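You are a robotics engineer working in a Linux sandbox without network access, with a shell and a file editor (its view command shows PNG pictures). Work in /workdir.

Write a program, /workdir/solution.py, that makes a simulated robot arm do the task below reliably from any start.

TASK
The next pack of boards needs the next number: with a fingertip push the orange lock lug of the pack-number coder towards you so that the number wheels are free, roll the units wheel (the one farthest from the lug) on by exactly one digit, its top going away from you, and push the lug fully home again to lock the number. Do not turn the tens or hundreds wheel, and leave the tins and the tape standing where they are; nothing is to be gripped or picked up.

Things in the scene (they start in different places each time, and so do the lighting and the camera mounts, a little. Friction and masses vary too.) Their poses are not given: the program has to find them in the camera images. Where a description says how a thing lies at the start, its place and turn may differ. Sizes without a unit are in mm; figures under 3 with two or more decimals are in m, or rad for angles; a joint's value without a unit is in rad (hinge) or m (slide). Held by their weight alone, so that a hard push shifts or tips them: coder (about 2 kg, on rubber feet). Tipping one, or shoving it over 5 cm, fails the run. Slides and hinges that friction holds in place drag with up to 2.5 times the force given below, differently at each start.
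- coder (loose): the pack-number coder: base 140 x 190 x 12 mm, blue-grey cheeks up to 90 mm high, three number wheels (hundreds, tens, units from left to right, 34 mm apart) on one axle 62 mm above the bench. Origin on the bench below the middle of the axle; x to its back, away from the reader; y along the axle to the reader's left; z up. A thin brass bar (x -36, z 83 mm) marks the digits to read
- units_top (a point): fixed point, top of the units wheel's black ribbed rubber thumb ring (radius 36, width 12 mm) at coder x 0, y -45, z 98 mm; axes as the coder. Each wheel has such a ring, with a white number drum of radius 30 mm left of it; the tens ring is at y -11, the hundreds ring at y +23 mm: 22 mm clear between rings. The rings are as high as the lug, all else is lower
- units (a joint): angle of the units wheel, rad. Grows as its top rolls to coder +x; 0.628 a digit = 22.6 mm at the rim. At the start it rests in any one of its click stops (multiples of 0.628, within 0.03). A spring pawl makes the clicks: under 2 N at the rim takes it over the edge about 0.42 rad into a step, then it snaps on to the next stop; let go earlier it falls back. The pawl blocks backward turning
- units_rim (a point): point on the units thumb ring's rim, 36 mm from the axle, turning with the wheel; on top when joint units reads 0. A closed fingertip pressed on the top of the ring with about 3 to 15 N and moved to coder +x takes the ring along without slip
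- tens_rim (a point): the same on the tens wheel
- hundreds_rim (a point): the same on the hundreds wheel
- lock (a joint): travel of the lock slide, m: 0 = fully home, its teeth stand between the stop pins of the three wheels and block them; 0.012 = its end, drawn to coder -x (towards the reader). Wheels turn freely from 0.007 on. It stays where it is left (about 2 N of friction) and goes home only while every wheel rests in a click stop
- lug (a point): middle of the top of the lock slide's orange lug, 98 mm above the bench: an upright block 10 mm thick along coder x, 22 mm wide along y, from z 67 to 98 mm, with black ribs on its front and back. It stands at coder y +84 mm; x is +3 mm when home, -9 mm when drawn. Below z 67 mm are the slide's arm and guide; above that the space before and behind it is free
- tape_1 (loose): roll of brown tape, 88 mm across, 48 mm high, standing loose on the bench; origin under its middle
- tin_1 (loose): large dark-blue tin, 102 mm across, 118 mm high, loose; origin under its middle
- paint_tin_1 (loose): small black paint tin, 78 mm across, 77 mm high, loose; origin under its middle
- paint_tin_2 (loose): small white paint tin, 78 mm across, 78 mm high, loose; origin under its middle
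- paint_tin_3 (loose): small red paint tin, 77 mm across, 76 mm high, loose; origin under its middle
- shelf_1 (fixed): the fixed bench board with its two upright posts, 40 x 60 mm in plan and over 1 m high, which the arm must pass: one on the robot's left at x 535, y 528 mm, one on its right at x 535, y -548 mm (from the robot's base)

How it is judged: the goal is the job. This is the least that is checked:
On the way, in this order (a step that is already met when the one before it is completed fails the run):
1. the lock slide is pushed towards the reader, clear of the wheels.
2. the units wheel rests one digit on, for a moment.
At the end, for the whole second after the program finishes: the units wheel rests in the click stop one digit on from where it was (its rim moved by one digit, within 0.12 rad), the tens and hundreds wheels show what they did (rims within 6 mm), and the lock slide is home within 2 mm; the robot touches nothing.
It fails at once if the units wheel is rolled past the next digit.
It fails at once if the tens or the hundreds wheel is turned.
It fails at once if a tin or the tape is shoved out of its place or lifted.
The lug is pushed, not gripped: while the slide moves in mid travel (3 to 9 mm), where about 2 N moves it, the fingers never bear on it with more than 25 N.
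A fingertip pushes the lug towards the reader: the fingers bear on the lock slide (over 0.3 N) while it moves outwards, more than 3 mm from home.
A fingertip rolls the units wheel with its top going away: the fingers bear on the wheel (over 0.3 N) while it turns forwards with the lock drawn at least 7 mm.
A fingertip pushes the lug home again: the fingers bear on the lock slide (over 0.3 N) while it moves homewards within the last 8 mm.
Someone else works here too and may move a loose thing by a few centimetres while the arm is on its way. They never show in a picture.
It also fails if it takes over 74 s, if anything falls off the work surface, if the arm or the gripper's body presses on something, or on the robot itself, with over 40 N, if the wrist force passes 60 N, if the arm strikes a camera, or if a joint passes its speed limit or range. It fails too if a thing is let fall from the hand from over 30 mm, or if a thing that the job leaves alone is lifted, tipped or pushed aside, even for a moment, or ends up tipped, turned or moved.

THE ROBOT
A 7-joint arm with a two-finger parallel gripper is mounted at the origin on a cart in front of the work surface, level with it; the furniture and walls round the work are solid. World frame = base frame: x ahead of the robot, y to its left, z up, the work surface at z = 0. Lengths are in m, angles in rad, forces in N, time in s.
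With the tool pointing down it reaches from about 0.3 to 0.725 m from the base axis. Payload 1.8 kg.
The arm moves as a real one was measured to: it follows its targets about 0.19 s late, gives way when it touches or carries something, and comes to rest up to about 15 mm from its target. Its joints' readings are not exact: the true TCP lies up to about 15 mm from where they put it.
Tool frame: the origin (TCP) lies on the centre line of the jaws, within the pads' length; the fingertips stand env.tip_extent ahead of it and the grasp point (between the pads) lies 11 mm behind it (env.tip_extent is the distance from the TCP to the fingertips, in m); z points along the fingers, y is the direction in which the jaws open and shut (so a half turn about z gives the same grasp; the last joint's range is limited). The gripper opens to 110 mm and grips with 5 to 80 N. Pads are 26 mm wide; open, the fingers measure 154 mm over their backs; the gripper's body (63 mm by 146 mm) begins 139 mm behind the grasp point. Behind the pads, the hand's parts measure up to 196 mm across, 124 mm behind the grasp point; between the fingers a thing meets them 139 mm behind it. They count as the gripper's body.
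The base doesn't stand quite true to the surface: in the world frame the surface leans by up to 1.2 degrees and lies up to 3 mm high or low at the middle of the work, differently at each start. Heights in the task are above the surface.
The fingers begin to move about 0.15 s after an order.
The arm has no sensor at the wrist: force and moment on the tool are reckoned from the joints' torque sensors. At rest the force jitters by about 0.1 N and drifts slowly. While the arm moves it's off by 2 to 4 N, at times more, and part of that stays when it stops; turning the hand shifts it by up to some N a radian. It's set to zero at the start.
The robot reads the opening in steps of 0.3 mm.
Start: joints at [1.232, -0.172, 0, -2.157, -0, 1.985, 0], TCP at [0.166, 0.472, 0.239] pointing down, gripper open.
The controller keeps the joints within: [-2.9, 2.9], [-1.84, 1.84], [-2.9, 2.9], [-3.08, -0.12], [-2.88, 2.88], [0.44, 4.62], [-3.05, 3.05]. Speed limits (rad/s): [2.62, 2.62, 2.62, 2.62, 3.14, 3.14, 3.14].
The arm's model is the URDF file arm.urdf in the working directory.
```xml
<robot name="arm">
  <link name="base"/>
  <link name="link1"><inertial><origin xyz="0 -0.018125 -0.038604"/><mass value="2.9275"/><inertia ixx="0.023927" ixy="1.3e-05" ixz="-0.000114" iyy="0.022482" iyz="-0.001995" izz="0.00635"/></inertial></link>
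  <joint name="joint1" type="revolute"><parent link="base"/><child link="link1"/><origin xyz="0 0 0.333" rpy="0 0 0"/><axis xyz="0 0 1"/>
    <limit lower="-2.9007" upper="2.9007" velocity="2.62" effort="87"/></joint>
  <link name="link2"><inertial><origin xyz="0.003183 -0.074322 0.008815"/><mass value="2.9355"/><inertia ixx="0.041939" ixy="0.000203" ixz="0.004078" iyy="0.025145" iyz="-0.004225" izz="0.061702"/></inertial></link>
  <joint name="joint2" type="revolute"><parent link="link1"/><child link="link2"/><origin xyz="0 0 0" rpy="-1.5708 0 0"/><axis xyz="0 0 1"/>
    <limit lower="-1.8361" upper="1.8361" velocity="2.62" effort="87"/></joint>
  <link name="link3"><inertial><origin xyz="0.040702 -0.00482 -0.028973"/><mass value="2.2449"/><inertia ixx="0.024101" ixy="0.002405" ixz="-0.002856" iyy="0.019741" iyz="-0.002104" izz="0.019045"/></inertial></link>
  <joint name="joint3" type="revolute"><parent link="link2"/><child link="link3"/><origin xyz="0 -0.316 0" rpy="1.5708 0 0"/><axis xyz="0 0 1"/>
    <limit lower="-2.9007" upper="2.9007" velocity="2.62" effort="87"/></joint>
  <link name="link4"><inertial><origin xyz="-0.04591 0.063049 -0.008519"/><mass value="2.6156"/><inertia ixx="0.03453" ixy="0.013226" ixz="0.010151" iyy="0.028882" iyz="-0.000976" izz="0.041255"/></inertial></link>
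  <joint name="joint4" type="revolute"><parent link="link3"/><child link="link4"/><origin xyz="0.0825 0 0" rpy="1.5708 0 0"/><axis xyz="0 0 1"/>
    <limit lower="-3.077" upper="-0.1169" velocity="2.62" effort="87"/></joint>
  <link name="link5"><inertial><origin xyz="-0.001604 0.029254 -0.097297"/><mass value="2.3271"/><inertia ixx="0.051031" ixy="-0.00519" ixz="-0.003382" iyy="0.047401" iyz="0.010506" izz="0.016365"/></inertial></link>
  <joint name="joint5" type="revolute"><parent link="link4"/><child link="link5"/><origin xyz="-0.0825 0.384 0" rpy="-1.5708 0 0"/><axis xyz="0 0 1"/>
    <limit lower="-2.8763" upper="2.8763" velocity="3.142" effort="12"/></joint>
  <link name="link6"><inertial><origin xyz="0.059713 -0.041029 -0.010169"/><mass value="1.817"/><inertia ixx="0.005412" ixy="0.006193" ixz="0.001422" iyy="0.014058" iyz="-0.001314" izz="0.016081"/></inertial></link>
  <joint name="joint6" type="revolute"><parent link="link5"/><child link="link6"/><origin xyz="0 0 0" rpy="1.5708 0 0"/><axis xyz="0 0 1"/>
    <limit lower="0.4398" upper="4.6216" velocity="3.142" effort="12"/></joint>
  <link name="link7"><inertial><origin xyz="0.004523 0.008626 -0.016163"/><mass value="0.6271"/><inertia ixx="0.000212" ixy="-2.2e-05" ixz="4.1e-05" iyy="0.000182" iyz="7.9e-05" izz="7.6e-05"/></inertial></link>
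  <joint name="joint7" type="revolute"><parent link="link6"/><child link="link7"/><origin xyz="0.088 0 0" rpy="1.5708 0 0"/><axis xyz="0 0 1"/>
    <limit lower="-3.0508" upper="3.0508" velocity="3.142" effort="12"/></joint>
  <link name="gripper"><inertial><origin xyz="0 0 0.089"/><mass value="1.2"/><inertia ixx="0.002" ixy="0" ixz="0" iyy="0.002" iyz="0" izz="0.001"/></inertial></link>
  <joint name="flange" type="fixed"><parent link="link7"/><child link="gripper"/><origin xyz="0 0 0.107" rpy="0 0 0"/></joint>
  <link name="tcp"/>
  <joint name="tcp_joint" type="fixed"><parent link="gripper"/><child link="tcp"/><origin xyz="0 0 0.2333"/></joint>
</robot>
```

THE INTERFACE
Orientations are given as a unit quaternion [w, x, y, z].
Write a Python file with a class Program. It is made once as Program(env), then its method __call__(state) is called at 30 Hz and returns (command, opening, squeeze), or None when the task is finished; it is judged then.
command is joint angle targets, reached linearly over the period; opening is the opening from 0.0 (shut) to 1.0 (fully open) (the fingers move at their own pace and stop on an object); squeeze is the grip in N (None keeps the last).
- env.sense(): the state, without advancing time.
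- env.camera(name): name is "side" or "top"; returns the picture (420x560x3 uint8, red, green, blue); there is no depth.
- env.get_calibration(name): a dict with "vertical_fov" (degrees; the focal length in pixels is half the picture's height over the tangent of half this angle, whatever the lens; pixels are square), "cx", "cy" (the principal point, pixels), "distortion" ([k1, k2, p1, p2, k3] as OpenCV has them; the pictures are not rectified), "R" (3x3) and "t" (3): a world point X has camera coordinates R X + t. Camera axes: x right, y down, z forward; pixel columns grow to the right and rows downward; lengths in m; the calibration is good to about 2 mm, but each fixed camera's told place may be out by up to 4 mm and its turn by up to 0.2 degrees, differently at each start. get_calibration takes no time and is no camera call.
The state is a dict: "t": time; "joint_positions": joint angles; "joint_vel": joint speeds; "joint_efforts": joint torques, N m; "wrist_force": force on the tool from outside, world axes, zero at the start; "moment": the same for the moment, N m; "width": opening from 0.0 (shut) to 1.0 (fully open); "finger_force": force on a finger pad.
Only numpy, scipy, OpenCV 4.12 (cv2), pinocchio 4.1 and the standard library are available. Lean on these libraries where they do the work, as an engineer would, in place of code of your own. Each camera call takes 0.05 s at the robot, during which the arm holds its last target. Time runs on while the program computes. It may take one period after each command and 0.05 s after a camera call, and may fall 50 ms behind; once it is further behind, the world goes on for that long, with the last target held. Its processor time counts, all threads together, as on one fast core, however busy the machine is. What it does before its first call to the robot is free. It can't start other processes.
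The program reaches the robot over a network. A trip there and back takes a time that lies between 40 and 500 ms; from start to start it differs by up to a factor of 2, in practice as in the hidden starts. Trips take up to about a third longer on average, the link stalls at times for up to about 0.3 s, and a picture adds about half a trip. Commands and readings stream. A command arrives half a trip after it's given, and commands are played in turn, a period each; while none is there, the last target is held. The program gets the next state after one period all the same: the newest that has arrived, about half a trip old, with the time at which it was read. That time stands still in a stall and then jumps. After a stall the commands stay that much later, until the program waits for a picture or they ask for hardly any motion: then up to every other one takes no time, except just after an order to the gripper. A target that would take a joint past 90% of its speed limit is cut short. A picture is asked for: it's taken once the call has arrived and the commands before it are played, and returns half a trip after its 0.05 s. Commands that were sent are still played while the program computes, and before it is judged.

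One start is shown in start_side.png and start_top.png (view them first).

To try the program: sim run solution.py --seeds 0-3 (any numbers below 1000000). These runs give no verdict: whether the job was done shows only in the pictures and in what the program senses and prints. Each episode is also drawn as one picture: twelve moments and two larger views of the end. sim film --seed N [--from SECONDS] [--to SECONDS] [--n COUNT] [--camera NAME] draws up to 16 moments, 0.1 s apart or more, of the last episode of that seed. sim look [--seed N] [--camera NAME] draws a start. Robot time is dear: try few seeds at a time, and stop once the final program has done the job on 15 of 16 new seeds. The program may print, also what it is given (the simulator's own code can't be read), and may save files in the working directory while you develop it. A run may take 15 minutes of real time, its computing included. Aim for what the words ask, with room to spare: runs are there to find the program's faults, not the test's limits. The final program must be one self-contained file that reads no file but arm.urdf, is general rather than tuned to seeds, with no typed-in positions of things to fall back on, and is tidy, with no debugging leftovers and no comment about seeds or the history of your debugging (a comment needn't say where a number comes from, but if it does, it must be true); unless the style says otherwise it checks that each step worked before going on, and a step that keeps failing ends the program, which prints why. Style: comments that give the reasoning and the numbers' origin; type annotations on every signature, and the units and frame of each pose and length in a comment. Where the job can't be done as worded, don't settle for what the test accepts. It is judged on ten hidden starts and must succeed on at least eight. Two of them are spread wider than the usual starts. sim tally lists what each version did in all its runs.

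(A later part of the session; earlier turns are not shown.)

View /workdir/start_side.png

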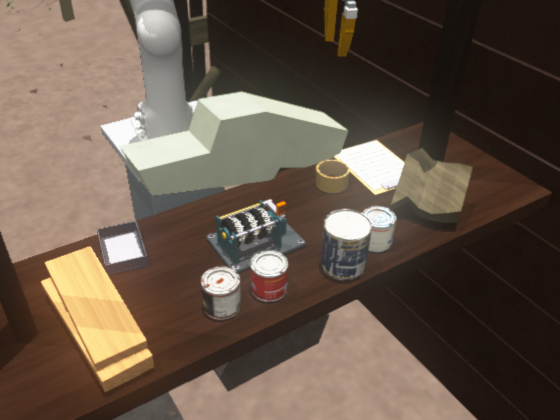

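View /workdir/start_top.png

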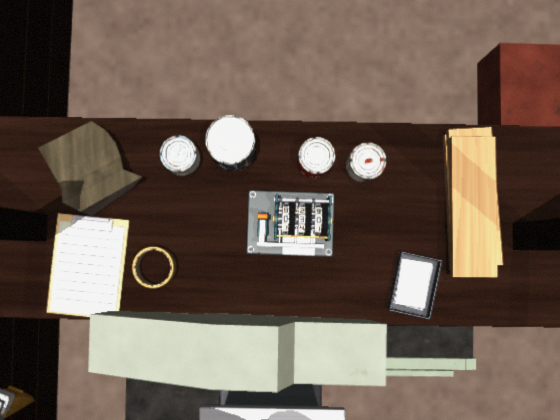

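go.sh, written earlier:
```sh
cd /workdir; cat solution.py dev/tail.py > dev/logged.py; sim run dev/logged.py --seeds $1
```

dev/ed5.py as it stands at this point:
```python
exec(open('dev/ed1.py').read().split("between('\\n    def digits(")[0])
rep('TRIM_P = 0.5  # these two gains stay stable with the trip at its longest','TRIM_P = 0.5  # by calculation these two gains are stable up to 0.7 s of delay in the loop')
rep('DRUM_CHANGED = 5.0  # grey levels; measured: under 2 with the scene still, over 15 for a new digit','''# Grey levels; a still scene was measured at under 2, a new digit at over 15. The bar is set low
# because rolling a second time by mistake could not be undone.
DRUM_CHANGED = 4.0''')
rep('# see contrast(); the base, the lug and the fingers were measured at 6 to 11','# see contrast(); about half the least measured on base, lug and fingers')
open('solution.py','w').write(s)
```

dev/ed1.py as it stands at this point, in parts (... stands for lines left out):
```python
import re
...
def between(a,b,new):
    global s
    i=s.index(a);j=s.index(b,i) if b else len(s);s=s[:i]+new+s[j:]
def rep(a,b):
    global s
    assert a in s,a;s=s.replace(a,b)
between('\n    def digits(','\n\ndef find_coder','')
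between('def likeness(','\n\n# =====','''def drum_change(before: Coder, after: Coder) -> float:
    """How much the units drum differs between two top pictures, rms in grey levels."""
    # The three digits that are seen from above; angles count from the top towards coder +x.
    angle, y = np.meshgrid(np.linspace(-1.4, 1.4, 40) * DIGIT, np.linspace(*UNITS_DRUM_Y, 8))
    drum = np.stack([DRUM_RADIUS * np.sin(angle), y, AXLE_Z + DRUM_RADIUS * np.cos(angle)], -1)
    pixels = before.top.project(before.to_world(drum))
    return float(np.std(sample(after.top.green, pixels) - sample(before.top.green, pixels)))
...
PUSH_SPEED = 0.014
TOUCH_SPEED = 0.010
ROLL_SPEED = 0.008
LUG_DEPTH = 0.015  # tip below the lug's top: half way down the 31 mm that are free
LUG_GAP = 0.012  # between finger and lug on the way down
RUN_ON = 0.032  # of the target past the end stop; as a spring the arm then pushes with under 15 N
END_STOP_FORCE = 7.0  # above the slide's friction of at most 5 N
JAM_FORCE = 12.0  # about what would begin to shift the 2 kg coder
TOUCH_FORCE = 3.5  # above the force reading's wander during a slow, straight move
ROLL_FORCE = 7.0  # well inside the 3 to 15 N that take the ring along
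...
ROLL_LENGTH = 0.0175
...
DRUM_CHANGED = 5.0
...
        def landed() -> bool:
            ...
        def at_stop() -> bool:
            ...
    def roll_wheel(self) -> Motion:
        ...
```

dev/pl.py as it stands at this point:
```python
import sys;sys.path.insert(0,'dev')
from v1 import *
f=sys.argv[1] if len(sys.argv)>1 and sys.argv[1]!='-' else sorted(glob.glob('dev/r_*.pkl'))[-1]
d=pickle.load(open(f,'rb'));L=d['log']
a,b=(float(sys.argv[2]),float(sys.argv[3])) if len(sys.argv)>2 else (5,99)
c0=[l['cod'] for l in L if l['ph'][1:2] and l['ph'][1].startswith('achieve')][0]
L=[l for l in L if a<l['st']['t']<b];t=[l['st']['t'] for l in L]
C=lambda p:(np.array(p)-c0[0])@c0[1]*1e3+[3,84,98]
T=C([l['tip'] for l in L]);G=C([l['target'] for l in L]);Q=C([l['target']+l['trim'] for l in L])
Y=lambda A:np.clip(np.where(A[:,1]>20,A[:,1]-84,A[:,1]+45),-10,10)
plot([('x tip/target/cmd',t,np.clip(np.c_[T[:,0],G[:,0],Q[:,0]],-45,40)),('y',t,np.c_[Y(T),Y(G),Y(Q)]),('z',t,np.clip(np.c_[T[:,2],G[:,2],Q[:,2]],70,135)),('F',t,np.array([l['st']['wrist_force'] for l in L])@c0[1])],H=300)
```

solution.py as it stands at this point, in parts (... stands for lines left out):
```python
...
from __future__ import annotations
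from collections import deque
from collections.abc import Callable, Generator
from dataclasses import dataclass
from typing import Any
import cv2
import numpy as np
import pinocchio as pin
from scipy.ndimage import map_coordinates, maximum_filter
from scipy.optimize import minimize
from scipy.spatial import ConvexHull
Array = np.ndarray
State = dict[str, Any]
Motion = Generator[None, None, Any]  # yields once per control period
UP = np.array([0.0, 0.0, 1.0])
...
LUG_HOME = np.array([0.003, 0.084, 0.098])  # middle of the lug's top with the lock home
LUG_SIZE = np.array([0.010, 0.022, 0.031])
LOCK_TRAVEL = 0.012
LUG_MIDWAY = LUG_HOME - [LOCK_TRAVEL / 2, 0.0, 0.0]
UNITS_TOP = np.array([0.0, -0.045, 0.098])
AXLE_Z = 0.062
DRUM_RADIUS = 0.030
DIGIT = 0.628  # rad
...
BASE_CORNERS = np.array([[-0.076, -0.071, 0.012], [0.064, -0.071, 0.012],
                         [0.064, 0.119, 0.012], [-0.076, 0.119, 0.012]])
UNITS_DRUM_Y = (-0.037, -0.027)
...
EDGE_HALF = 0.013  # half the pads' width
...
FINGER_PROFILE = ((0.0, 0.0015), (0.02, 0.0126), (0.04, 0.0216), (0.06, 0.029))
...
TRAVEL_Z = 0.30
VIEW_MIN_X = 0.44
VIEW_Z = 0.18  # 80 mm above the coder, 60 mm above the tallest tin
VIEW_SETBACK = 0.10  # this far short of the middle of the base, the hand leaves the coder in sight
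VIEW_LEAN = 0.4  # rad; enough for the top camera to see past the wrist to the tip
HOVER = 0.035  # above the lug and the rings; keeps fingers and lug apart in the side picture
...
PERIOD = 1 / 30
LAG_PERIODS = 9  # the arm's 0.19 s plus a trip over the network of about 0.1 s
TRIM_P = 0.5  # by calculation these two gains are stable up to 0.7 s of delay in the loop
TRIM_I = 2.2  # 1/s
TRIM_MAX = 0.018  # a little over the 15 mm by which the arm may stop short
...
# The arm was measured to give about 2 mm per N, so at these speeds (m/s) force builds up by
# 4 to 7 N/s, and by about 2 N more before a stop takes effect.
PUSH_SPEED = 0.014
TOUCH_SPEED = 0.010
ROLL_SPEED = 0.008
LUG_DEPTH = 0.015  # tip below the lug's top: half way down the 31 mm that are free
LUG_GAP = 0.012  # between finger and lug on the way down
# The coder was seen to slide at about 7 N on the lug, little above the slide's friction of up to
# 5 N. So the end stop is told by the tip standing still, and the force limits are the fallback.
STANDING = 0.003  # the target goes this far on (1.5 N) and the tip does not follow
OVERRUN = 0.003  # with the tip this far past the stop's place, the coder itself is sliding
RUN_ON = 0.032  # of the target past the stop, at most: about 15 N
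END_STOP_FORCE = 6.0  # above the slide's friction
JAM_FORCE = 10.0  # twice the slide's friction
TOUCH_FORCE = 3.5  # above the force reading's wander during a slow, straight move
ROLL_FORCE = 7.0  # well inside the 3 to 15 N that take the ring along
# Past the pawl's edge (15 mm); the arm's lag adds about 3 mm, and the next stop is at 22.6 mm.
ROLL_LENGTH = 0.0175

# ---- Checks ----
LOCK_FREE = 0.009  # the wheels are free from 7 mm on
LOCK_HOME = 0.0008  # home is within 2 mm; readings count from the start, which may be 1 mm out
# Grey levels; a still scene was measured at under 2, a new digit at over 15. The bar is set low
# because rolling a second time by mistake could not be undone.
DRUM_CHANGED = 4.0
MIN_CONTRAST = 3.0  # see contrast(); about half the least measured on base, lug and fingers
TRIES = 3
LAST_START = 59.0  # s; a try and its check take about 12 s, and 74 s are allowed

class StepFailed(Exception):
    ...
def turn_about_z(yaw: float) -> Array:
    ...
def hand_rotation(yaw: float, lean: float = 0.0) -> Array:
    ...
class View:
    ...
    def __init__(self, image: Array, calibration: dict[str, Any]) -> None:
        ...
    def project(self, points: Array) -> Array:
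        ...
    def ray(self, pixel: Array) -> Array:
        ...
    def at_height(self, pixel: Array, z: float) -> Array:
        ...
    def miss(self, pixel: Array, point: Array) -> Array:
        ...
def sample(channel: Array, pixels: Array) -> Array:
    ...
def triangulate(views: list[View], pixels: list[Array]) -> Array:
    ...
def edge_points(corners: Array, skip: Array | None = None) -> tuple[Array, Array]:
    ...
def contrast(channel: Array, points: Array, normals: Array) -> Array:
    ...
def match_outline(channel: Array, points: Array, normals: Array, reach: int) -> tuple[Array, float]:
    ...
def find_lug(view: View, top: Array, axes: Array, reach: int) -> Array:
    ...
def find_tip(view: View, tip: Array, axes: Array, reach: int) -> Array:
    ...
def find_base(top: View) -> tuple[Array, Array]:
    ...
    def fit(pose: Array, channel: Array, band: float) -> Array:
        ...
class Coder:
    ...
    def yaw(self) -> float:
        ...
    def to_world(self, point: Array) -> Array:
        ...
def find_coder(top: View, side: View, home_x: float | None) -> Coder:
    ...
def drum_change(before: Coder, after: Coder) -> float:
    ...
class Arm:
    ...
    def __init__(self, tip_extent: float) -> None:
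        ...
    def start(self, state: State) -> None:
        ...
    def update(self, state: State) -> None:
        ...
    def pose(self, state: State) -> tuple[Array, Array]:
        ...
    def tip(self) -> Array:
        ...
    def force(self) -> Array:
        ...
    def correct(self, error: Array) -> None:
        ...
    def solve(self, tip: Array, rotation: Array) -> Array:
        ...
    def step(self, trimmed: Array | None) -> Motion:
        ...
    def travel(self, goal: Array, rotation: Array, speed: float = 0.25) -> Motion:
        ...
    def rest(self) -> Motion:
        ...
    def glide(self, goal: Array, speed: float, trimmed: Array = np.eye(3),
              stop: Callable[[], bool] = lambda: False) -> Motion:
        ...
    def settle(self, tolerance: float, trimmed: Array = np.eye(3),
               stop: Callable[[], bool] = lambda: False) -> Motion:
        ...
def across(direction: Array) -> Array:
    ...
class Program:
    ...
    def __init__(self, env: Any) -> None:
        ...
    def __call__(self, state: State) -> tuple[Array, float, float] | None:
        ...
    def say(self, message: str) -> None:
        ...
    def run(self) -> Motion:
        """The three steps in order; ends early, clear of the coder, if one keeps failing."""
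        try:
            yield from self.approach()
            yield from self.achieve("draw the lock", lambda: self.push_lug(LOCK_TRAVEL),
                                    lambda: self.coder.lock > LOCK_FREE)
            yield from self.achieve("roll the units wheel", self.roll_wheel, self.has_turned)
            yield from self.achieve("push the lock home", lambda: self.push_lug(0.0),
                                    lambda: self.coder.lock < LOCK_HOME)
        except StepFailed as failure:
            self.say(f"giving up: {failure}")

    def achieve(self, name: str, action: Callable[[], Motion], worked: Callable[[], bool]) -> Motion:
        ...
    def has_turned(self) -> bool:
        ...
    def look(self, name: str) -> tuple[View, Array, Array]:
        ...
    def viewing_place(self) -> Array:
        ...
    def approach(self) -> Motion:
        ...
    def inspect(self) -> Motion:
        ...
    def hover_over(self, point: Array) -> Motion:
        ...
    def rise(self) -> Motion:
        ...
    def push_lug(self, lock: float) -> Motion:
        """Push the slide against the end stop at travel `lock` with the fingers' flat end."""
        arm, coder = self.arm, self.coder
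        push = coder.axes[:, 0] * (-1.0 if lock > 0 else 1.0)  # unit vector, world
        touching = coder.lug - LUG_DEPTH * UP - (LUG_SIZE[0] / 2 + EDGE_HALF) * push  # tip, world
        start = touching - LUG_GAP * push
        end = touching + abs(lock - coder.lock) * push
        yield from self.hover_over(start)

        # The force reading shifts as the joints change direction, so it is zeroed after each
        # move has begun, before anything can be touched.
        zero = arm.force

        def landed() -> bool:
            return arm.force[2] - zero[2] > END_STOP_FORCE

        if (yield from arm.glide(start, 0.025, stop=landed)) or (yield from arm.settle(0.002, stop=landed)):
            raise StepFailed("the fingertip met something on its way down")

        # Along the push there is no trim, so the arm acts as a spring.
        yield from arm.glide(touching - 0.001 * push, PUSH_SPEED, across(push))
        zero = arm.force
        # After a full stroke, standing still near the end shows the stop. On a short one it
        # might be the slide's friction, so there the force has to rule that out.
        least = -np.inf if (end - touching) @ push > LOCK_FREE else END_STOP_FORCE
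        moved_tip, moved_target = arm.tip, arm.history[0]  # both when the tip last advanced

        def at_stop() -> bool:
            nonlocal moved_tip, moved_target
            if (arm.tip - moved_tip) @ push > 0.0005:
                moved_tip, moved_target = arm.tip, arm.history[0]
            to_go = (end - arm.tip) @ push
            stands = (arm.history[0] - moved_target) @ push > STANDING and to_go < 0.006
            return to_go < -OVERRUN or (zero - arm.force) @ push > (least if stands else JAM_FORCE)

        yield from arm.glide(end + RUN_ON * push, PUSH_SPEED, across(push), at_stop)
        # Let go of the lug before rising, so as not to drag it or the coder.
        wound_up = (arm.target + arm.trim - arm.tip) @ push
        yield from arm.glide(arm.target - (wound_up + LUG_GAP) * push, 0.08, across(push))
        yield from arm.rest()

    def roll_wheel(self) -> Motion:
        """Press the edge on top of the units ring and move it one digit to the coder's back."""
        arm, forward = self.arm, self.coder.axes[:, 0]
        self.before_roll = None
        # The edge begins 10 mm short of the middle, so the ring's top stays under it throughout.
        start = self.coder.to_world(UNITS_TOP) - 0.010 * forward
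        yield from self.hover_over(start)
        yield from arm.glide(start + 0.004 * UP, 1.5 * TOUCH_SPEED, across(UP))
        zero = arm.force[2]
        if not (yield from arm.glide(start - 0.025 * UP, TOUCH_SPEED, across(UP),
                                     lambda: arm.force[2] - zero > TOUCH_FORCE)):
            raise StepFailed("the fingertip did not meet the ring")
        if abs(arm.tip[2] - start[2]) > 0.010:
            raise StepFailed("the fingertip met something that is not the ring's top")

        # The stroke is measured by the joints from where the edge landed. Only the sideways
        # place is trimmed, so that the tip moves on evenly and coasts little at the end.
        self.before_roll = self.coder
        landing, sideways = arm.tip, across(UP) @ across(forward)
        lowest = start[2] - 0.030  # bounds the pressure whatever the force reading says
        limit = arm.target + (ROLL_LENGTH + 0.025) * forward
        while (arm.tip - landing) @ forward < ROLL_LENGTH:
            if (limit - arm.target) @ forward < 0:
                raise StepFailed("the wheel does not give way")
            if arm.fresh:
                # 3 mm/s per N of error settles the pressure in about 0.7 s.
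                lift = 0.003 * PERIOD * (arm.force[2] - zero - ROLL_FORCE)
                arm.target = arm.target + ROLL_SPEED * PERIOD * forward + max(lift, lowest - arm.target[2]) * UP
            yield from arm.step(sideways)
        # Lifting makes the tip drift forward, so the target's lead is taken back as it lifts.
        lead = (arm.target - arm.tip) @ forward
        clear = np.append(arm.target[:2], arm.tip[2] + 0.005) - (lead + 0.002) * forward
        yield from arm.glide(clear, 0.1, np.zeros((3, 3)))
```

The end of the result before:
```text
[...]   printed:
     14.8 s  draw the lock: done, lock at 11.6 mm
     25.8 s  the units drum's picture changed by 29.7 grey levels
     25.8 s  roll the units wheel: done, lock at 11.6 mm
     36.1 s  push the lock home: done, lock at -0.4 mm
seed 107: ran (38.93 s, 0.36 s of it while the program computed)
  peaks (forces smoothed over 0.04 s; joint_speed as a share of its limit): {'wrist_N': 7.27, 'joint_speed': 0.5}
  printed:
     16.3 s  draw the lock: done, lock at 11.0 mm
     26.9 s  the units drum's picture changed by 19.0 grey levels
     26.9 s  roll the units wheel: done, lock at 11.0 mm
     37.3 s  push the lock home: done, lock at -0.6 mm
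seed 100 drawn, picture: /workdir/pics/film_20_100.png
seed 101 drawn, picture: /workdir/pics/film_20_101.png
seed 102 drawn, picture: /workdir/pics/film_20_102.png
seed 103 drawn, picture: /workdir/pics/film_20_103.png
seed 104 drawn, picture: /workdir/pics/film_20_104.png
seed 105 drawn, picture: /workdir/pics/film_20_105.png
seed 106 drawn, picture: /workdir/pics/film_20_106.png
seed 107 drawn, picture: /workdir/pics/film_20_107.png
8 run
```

```bash
cd /workdir; cat > dev/chk.py <<'E'
import sys,subprocess,glob,cv2,numpy as np
def crop(im):
    f=im.astype(np.float32);o=np.minimum(f[...,2]-f[...,1],f[...,1]-f[...,0]+25);o=cv2.GaussianBlur(o,(0,0),2)-cv2.GaussianBlur(o,(0,0),5)
    h,w=o.shape;m=np.zeros_like(o);m[int(.36*h):int(.7*h),int(.3*w):int(.62*w)]=1
    y,x=np.unravel_index((o*m).argmax(),o.shape);s=w/560
    a=im[y-int(28*s):y+int(40*s),x-int(12*s):x+int(76*s)];a=cv2.resize(a,(440,340),interpolation=cv2.INTER_CUBIC)
    return a
T=[]
for s in range(int(sys.argv[1]),int(sys.argv[2])+1):
    p=subprocess.run(f'sim look --seed {s} --camera top',shell=True,capture_output=True,text=True).stdout.split()[-1]
    a=crop(cv2.imread(p));a=(255*(a/255.)**1.5).astype(np.uint8)
    e=cv2.imread(sorted(glob.glob(f'pics/film_*_{s}.png'))[-1]);b=crop(e[-450:,:600]);b=np.clip(b*1.3,0,255).astype(np.uint8)
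    r=np.vstack([a,b]);cv2.putText(r,str(s),(5,20),0,.7,(0,255,0),2);T.append(np.pad(r,((0,8),(0,4),(0,0)),constant_values=255))
cv2.imwrite('z.png',np.vstack([np.hstack(T[i:i+4]) for i in range(0,len(T),4)]))
E
python3 dev/chk.py 100 107; sim tally
```

View /workdir/z.png

```text
version 1, dev/p0.py: 2 runs, on seeds 0-1; peak wrist force 0 N, highest fall 0 mm, largest shift of a thing to be left alone 0 mm
version 2, dev/p1.py: 2 runs, on seeds 1-2; peak wrist force 1 N, highest fall 0 mm, largest shift of a thing to be left alone 0 mm
version 3, dev/logged.py: 1 runs, on seeds 1; peak wrist force 7 N, highest fall 0 mm, largest shift of a thing to be left alone 0 mm
version 4, dev/logged.py: 2 runs, on seeds 2-3; peak wrist force 10 N, highest fall 0 mm, largest shift of a thing to be left alone 10 mm
version 5, dev/logged.py: 4 runs, on seeds 4-7; peak wrist force 8 N, highest fall 0 mm, largest shift of a thing to be left alone 0 mm
version 6, dev/faults.py: 1 runs, on seeds 0; peak wrist force 9 N, highest fall 0 mm, largest shift of a thing to be left alone 0 mm
version 7, solution.py as it stands: 8 runs, on seeds 100-107; peak wrist force 11 N, highest fall 0 mm, largest shift of a thing to be left alone 8 mm
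```

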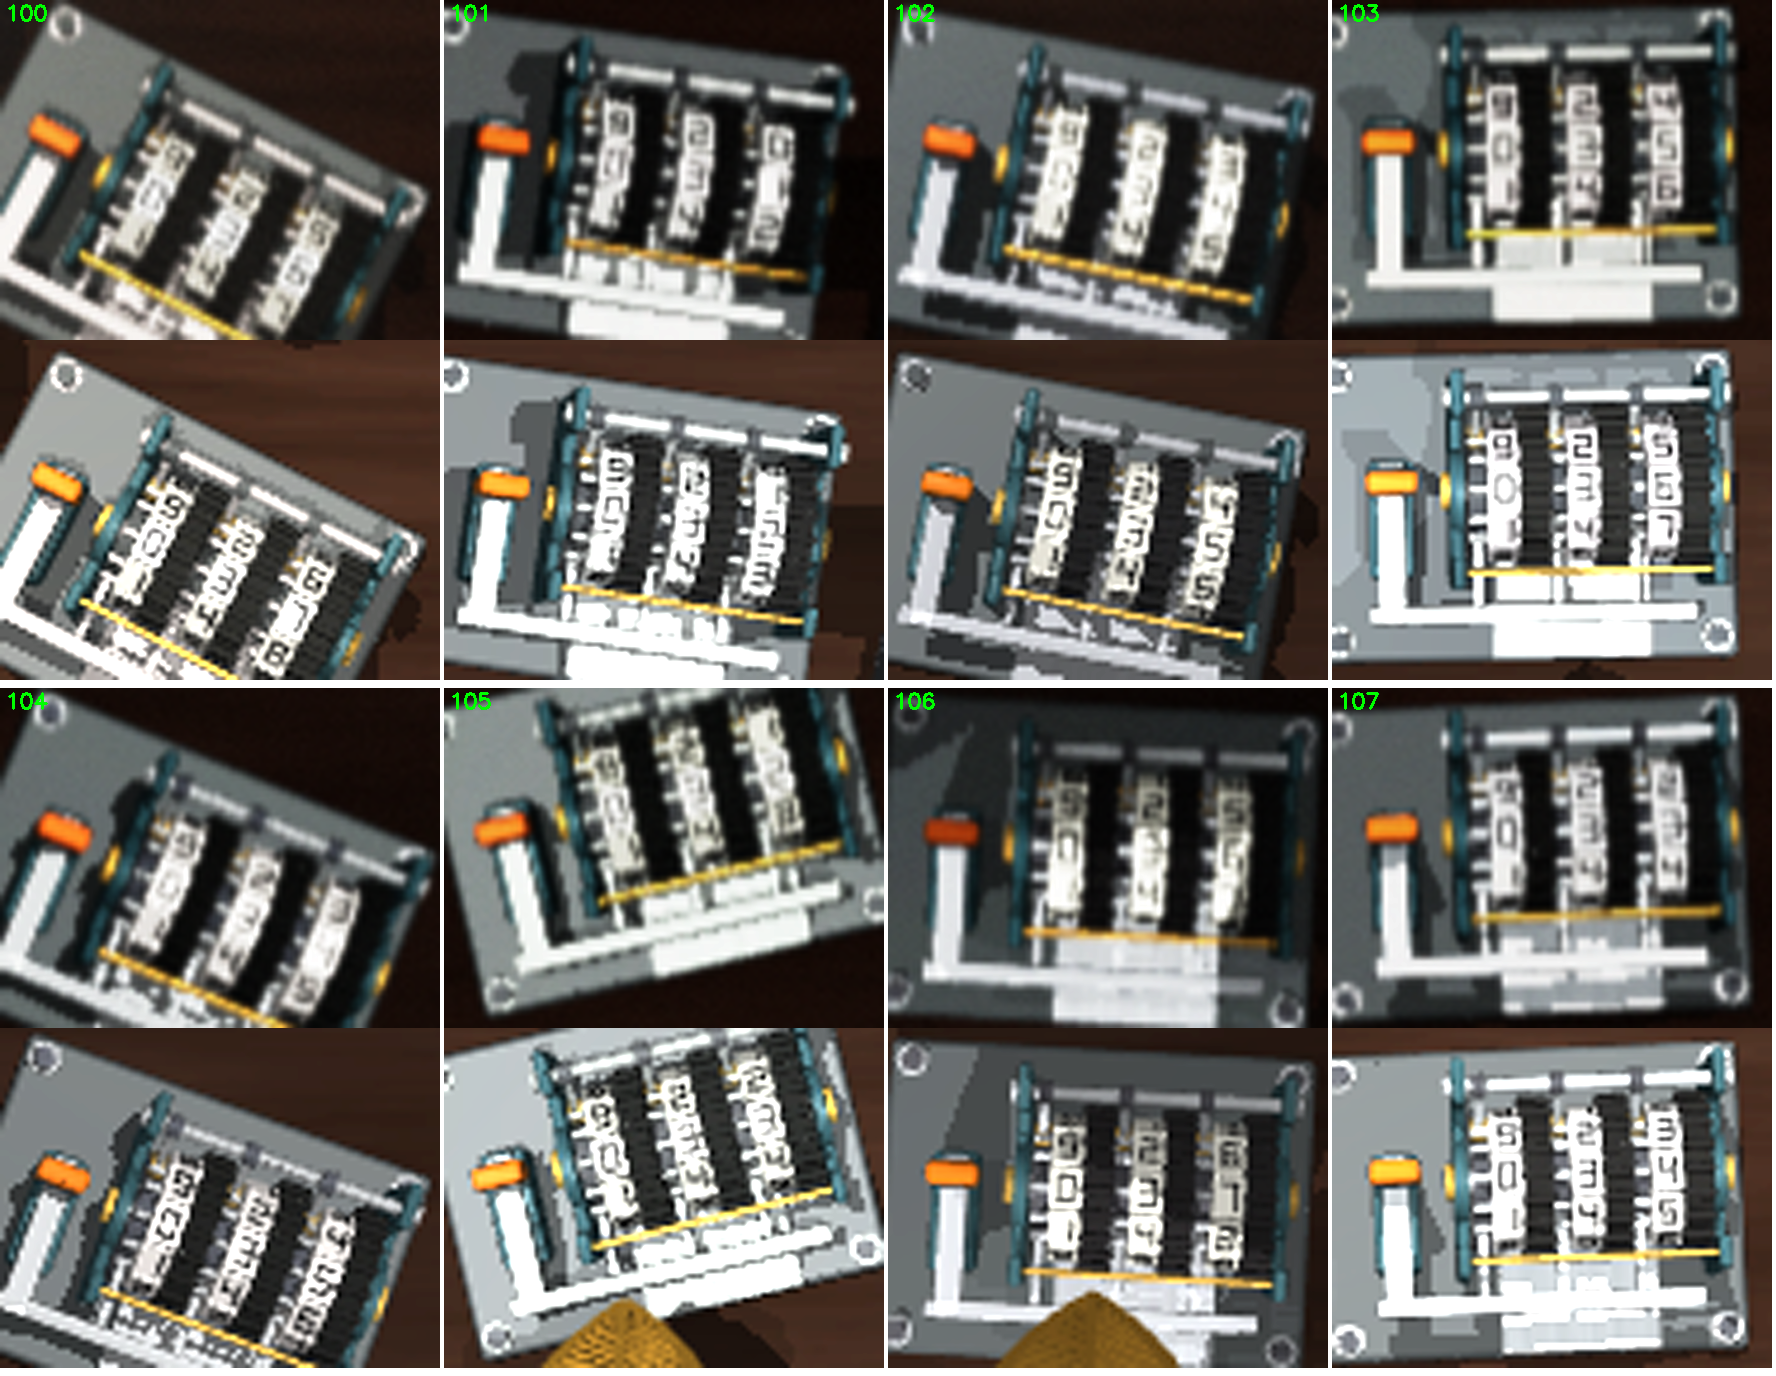

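```bash
cd /workdir; cat > dev/sh.py <<'E'
import sys,subprocess,cv2,numpy as np
T=[]
for s in range(int(sys.argv[1]),int(sys.argv[2])+1):
    p=subprocess.run(f'sim film --seed {s} --camera top --from 0 --to 70 --n 2',shell=True,capture_output=True,text=True).stdout.split()[-1]
    im=cv2.imread(p);h,w=im.shape[:2]
    a,b=(im[:,:w//2],im[:,w//2:]) if w>h*2 else (im[:h//2],im[h//2:])
    g=lambda x:cv2.cvtColor(x,6);o=np.dstack([g(a),g(a),g(b)]);H,W=o.shape[:2]
    o=cv2.resize(o[int(.2*H):int(.78*H),int(.2*W):int(.78*W)],(448,336),interpolation=2);cv2.putText(o,str(s),(5,20),0,.7,(0,255,0),2);T.append(o)
print(im.shape)
cv2.imwrite('z.png',np.vstack([np.hstack(T[i:i+4]) for i in range(0,len(T),4)]))
E
python3 dev/sh.py 100 107
```

View /workdir/z.png

```text
(450, 1200, 3)
```

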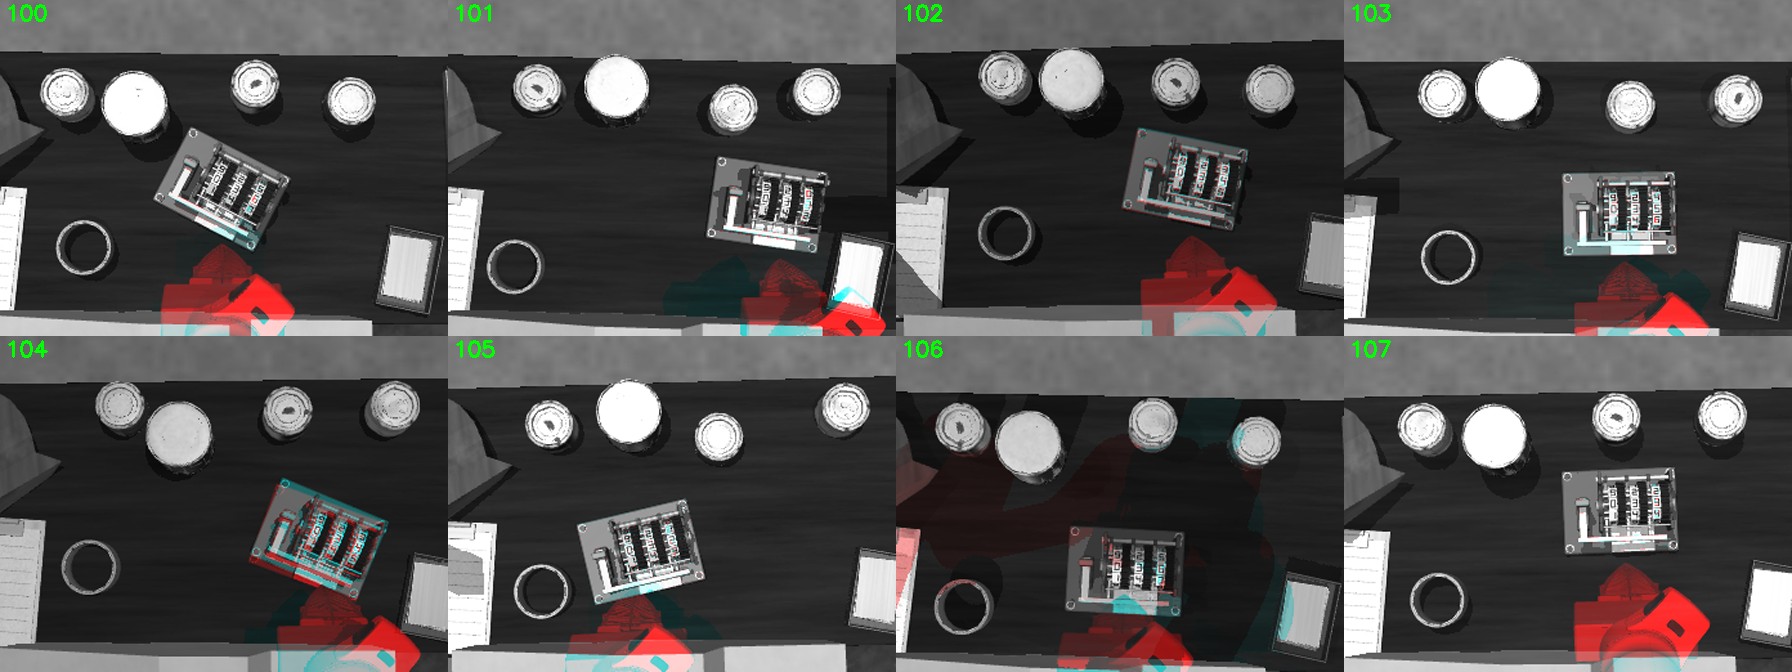

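```bash
cd /workdir; bash dev/go.sh 104; python3 dev/sm.py 1; python3 dev/pl.py - 8 40; cp z.png z3.png; bash dev/go.sh 102 | tail -3;  python3 dev/sm.py 1; python3 dev/pl.py - 8 40
```

View /workdir/z3.png

View /workdir/z.png

```text
seed 104: ran (40.27 s, 0.4 s of it while the program computed)
  peaks (forces smoothed over 0.04 s; joint_speed as a share of its limit): {'wrist_N': 6.98, 'joint_speed': 0.48}
  printed:
     17.1 s  draw the lock: done, lock at 11.8 mm
     27.7 s  the units drum's picture changed by 13.2 grey levels
     27.7 s  roll the units wheel: done, lock at 11.8 mm
     38.6 s  push the lock home: done, lock at -0.1 mm
    /workdir/dev/r_1799215206_2107.pkl
seed 104 drawn, picture: /workdir/pics/film_21_104.png
1 run
dev/r_1799215206_2107.pkl end 38.6
  t 0.0 [ 515.1 -148.3   99.8] yaw -23.5 lock 0.0 lugx 6.1 off [0. 0. 0.] [ 0.9 -0. ]
  t 4.5 [ 514.9 -148.4   99.5] yaw -23.5 lock 0.0 lugx 5.9 off [-6.4  3.6  1.2] [ 1. -0.]
  t 6.7 [ 514.9 -148.4   99.5] yaw -23.5 lock 0.0 lugx 5.9 off [-4.9  1.8 -1.8] [ 1. -0.]
  t 17.1 [ 509.4 -143.6  100.3] yaw -21.0 lock 11.8 lugx -5.9 off [-7.7  4.2 -0.1] [ 0.9 -0. ]
  t 18.8 [ 509.4 -143.6  100.3] yaw -21.0 lock 11.8 lugx -5.9 off [-6.9  4.1 -1.2] [ 0.9 -0. ]
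  t 27.7 [ 509.4 -143.6  100.3] yaw -21.0 lock 11.8 lugx -5.9 off [-7.7  4.   0.1] [ 0.9 -0. ]
  t 29.5 [ 509.4 -143.6  100.3] yaw -21.0 lock 11.8 lugx -5.9 off [-7.8  2.4 -0.8] [ 0.9 -0. ]
  t 38.6 [ 509.3 -143.7  100. ] yaw -21.0 lock -0.1 lugx 6.0 off [-7.9  4.1 -0. ] [ 0.9 -0. ]
  roll land [ -9.8 -45.1  96.3] trig [  7.  -45.2  95.7] off [ 11.6 -45.3  98.4] stroke 21.4
  drum [58.6, 13.2, 1.0]
    /workdir/dev/r_1799215248_2141.pkl
seed 102 drawn, picture: /workdir/pics/film_22_102.png
1 run
dev/r_1799215248_2141.pkl end 39.4
  t 0.0 [564.2 -93.2  95.2] yaw -13.4 lock 0.0 lugx 4.8 off [0. 0. 0.] [-3.8  0.2]
  t 4.4 [564.2 -93.2  95.2] yaw -13.4 lock 0.0 lugx 4.8 off [-0.   5.1 -6.2] [-3.8  0.2]
  t 6.7 [564.2 -93.2  95.2] yaw -13.4 lock 0.0 lugx 4.8 off [ 0.3  4.  -7.4] [-3.8  0.2]
  t 17.1 [563.  -92.3  95.4] yaw -12.9 lock 11.9 lugx -7.1 off [ 0.2  5.  -6. ] [-3.9  0.2]
  t 19.0 [563.  -92.3  95.4] yaw -12.9 lock 11.9 lugx -7.1 off [ 1.3  5.5 -7. ] [-3.9  0.2]
  t 28.1 [563.  -92.5  95.4] yaw -12.9 lock 12.0 lugx -7.2 off [ 0.2  5.  -5.8] [-3.8  0.2]
  t 30.1 [563.  -92.5  95.4] yaw -12.9 lock 12.0 lugx -7.2 off [ 0.4  4.2 -6.6] [-3.8  0.2]
  t 39.4 [563.  -92.5  95.2] yaw -12.9 lock 0.2 lugx 4.6 off [ 0.1  5.  -6.3] [-3.7  0.2]
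  roll land [-10.1 -45.1  93.4] trig [  7.3 -45.4  93.1] off [ 12.2 -45.4  95.3] stroke 22.4
  drum [13.5, 14.9, 0.7]
```

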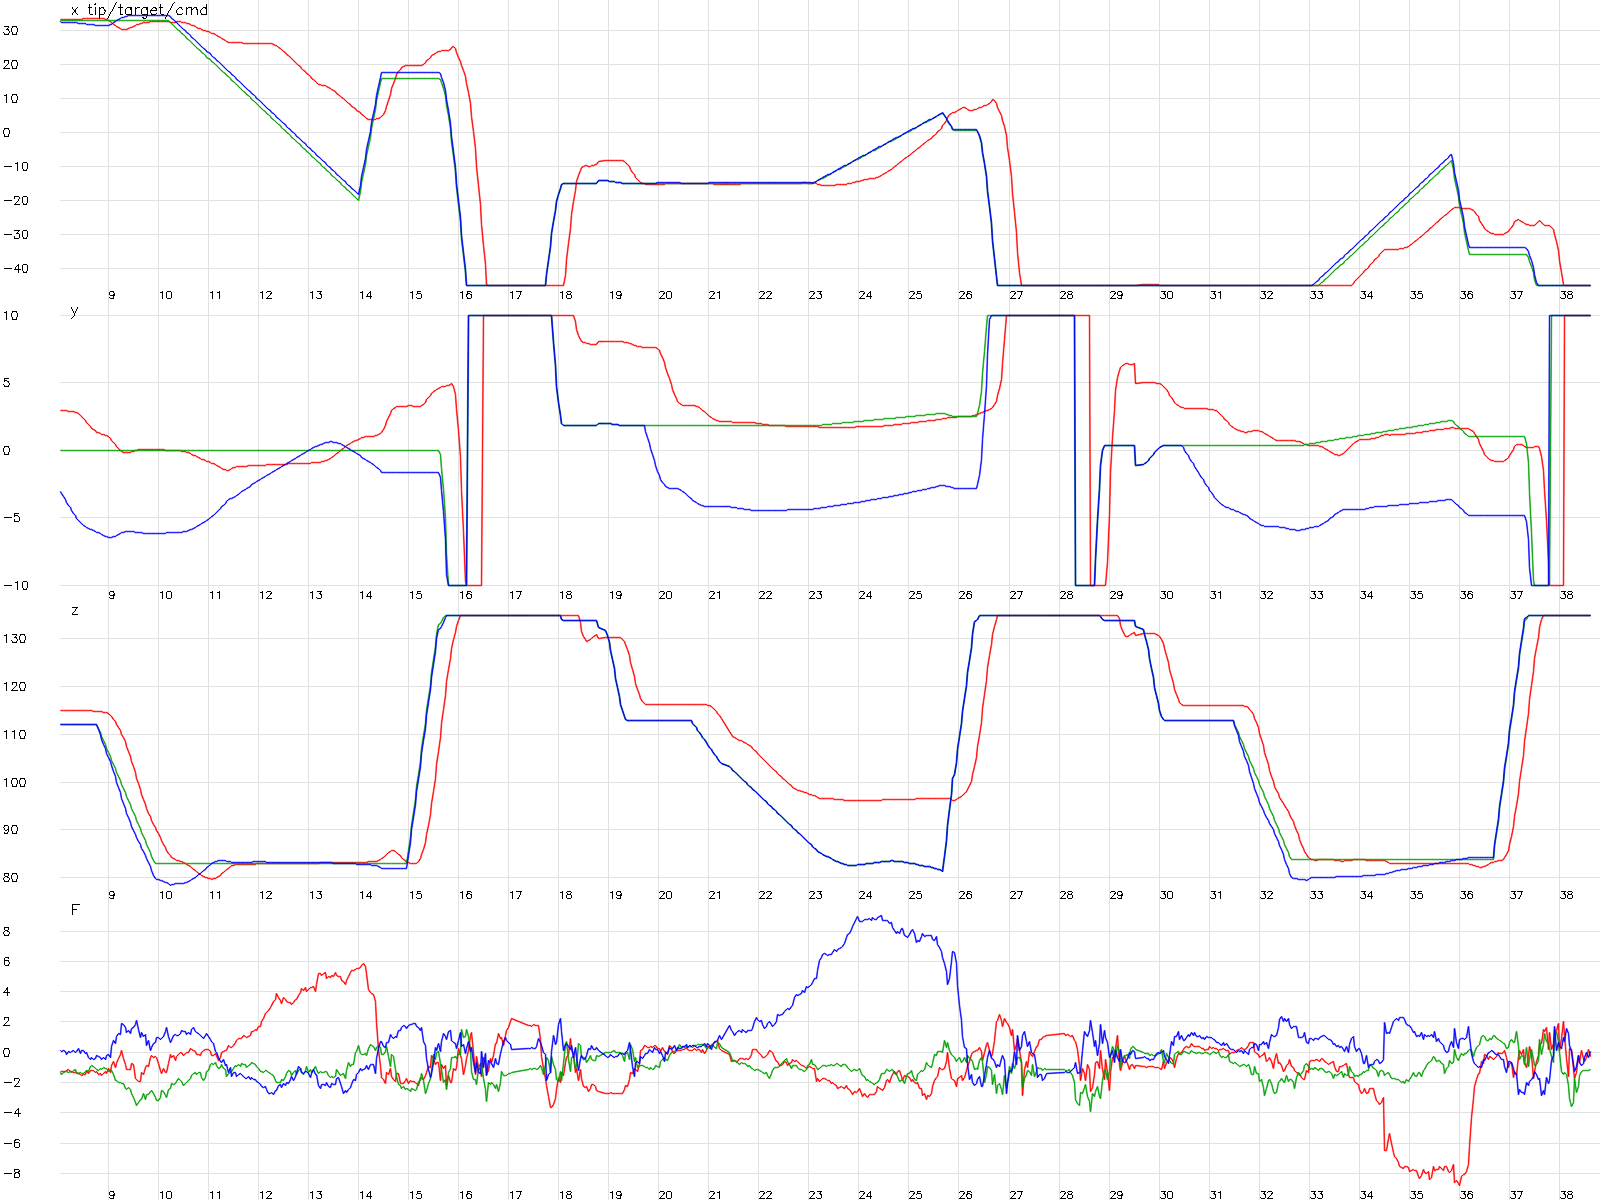

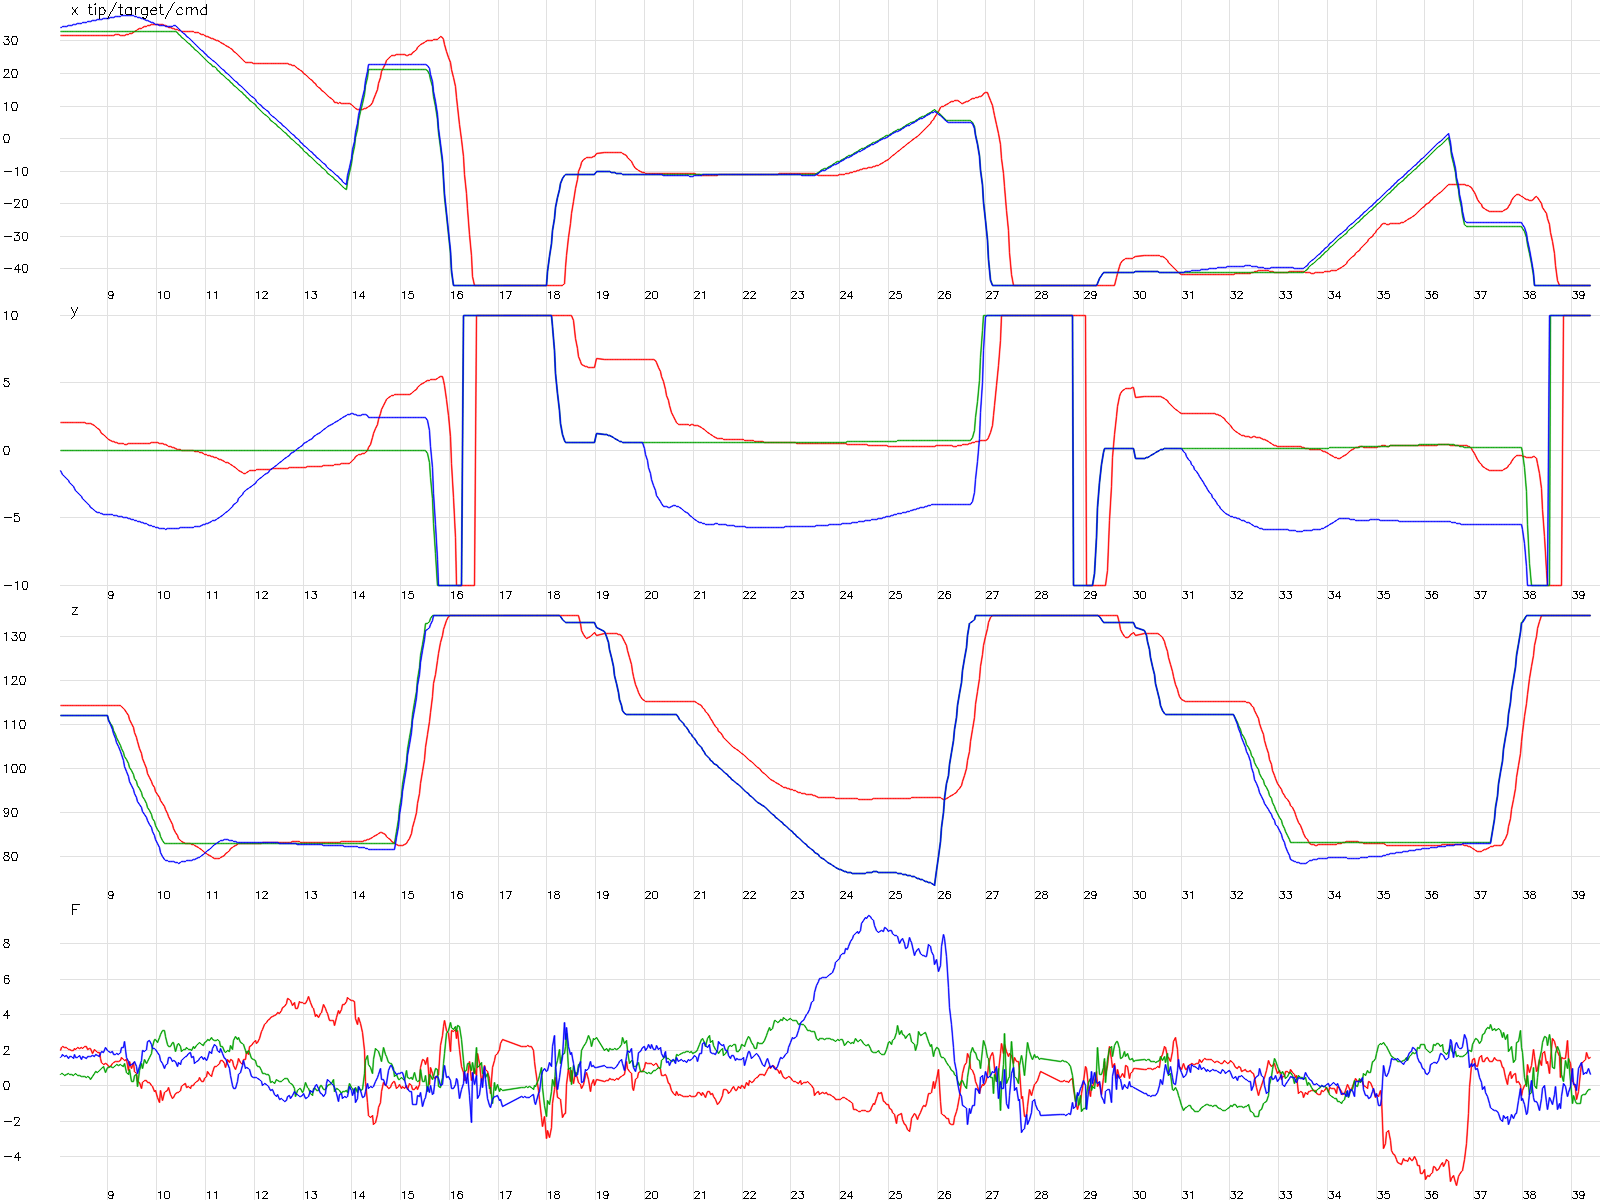

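```bash
cd /workdir; cat > dev/ed6.py <<'E'
exec(open('dev/ed1.py').read().split("between('\\n    def digits(")[0])
between('# The coder was seen to slide','TOUCH_FORCE','''# On a slippery bench the coder was seen to slide at about 6 N on the lug, hardly more than the
# slide's friction of up to 5 N. Force can't tell the end stop then, so the stroke is measured
# from where the finger meets the lug, which shows as a short standstill while force builds up.
STANDING = 0.002  # the target goes this far on (1 N) and the tip does not follow
MEETING_SPAN = (-0.008, 0.005)  # about the expected place; logged meetings lay within 5 mm
LOCK_DRAWN = 0.010  # the arm's lag adds about 2 mm, which takes the slide to its end
RUN_ON = 0.032  # of the target past the stroke's end, at most: about 15 N
JAM_FORCE = 10.0  # twice the slide's friction
LANDING_FORCE = 6.0  # clear of the force reading's error of 2 to 4 N on the move
''')
rep('self.push_lug(LOCK_TRAVEL)','self.push_lug(LOCK_DRAWN)')
rep('> END_STOP_FORCE\n\n        if (yield','> LANDING_FORCE\n\n        if (yield')
rep('"""Push the slide against the end stop at travel `lock` with the fingers\' flat end."""','"""Push the slide to `lock` m from home with the fingers\' flat end."""')
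rep('        end = touching + abs(lock - coder.lock) * push\n','        stroke = abs(lock - coder.lock)\n')
between('        # After a full stroke, standing','        # Let go of the lug','''        met: float | None = None  # how far past `touching` the finger met the lug
        moved_tip, moved_target = arm.tip, arm.history[0]  # both when the tip last advanced

        def far_enough() -> bool:
            nonlocal met, moved_tip, moved_target
            if (arm.tip - moved_tip) @ push > 0.0005:
                moved_tip, moved_target = arm.tip, arm.history[0]
            progress, stood = (arm.tip - touching) @ push, (arm.history[0] - moved_target) @ push
            if met is None and stood > STANDING and MEETING_SPAN[0] < progress < MEETING_SPAN[1]:
                met = progress
            # If the meeting went unnoticed, the latest place at which it could have been counts.
            pushed = progress - (MEETING_SPAN[1] if met is None else met)
            at_end_stop = stood > 1.5 * STANDING and progress > MEETING_SPAN[1]
            return pushed > stroke or at_end_stop or (zero - arm.force) @ push > JAM_FORCE

        yield from arm.glide(touching + (stroke + RUN_ON) * push, PUSH_SPEED, across(push), far_enough)
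''')
rep('a new digit at over 15.','a new digit at 13 or more.')
rep('''a new digit at 13 or more. The bar is set low
# because''','''a new digit typically at 13 to 30. The bar is
# set low because''')
open('solution.py','w').write(s)
E
python3 dev/ed6.py; sed -n 84,102p solution.py
cat > dev/rp.py <<'E'
import pickle,glob,sys,numpy as np
for f in sorted(glob.glob('dev/r_*.pkl'))[-int(sys.argv[1]):]:
    L=pickle.load(open(f,'rb'))['log'];segs=[];last=None
    for i,l in enumerate(L):
        k=[p for p in l['ph'] if p.startswith('push_lug')]
        k=k[0] if k and l['ph'][-2].startswith('glide') and l['ph'][-3]==k[0] else None
        if k!=last: segs.append([k,i,i])
        segs[-1][2]=i;last=k
    o=[]
    for k,a,b in segs:
        if k is None or b-a<35: continue
        c=L[a]['cod'];v=L[b]['target']-L[a]['target']
        if abs(v[2])>.002: continue
        push=c[1][:,0]*np.sign(v@c[1][:,0]);touch=c[0]-.018*push
        mt,mg=L[a]['tip'],L[a-8]['target'];met=None;best=0;pl=[]
        for i in range(a,b+15):
            if (L[i]['tip']-mt)@push>.0005:
                if best>.0012: pl.append((round(float((mt-touch)@push*1e3),1),round(float(best*1e3),1)))
                mt,mg=L[i]['tip'],L[i-8]['target'];best=0
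            best=max(best,(L[i-8]['target']-mg)@push)
        o.append(f'{pl} trig {(L[b]["tip"]-touch)@push*1e3:.1f} max {max((l["tip"]-touch)@push for l in L[a:b+20])*1e3:.1f}')
    print(f[-8:],' || '.join(o))
E
python3 dev/rp.py 9
```

```text
MEETING_SPAN = (-0.008, 0.005)  # about the expected place; logged meetings lay within 5 mm
LOCK_DRAWN = 0.010  # the arm's lag adds about 2 mm, which takes the slide to its end
RUN_ON = 0.032  # of the target past the stroke's end, at most: about 15 N
JAM_FORCE = 10.0  # twice the slide's friction
LANDING_FORCE = 6.0  # clear of the force reading's error of 2 to 4 N on the move
TOUCH_FORCE = 3.5  # above the force reading's wander during a slow, straight move
ROLL_FORCE = 7.0  # well inside the 3 to 15 N that take the ring along
# Past the pawl's edge (15 mm); the arm's lag adds about 3 mm, and the next stop is at 22.6 mm.
ROLL_LENGTH = 0.0175

# ---- Checks ----
LOCK_FREE = 0.009  # the wheels are free from 7 mm on
LOCK_HOME = 0.0008  # home is within 2 mm; readings count from the start, which may be 1 mm out
# Grey levels; a still scene was measured at under 2, a new digit typically at 13 to 30. The bar is
# set low because rolling a second time by mistake could not be undone.
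DRUM_CHANGED = 4.0
MIN_CONTRAST = 3.0  # see contrast(); about half the least measured on base, lug and fingers
TRIES = 3
LAST_START = 59.0  # s; a try and its check take about 12 s, and 74 s are allowed
Traceback (most recent call last):
  File "/workdir/dev/rp.py", line 8, in <module>
    segs[-1][2]=i;last=k
    ~~~~^^^^
IndexError: list index out of range
```

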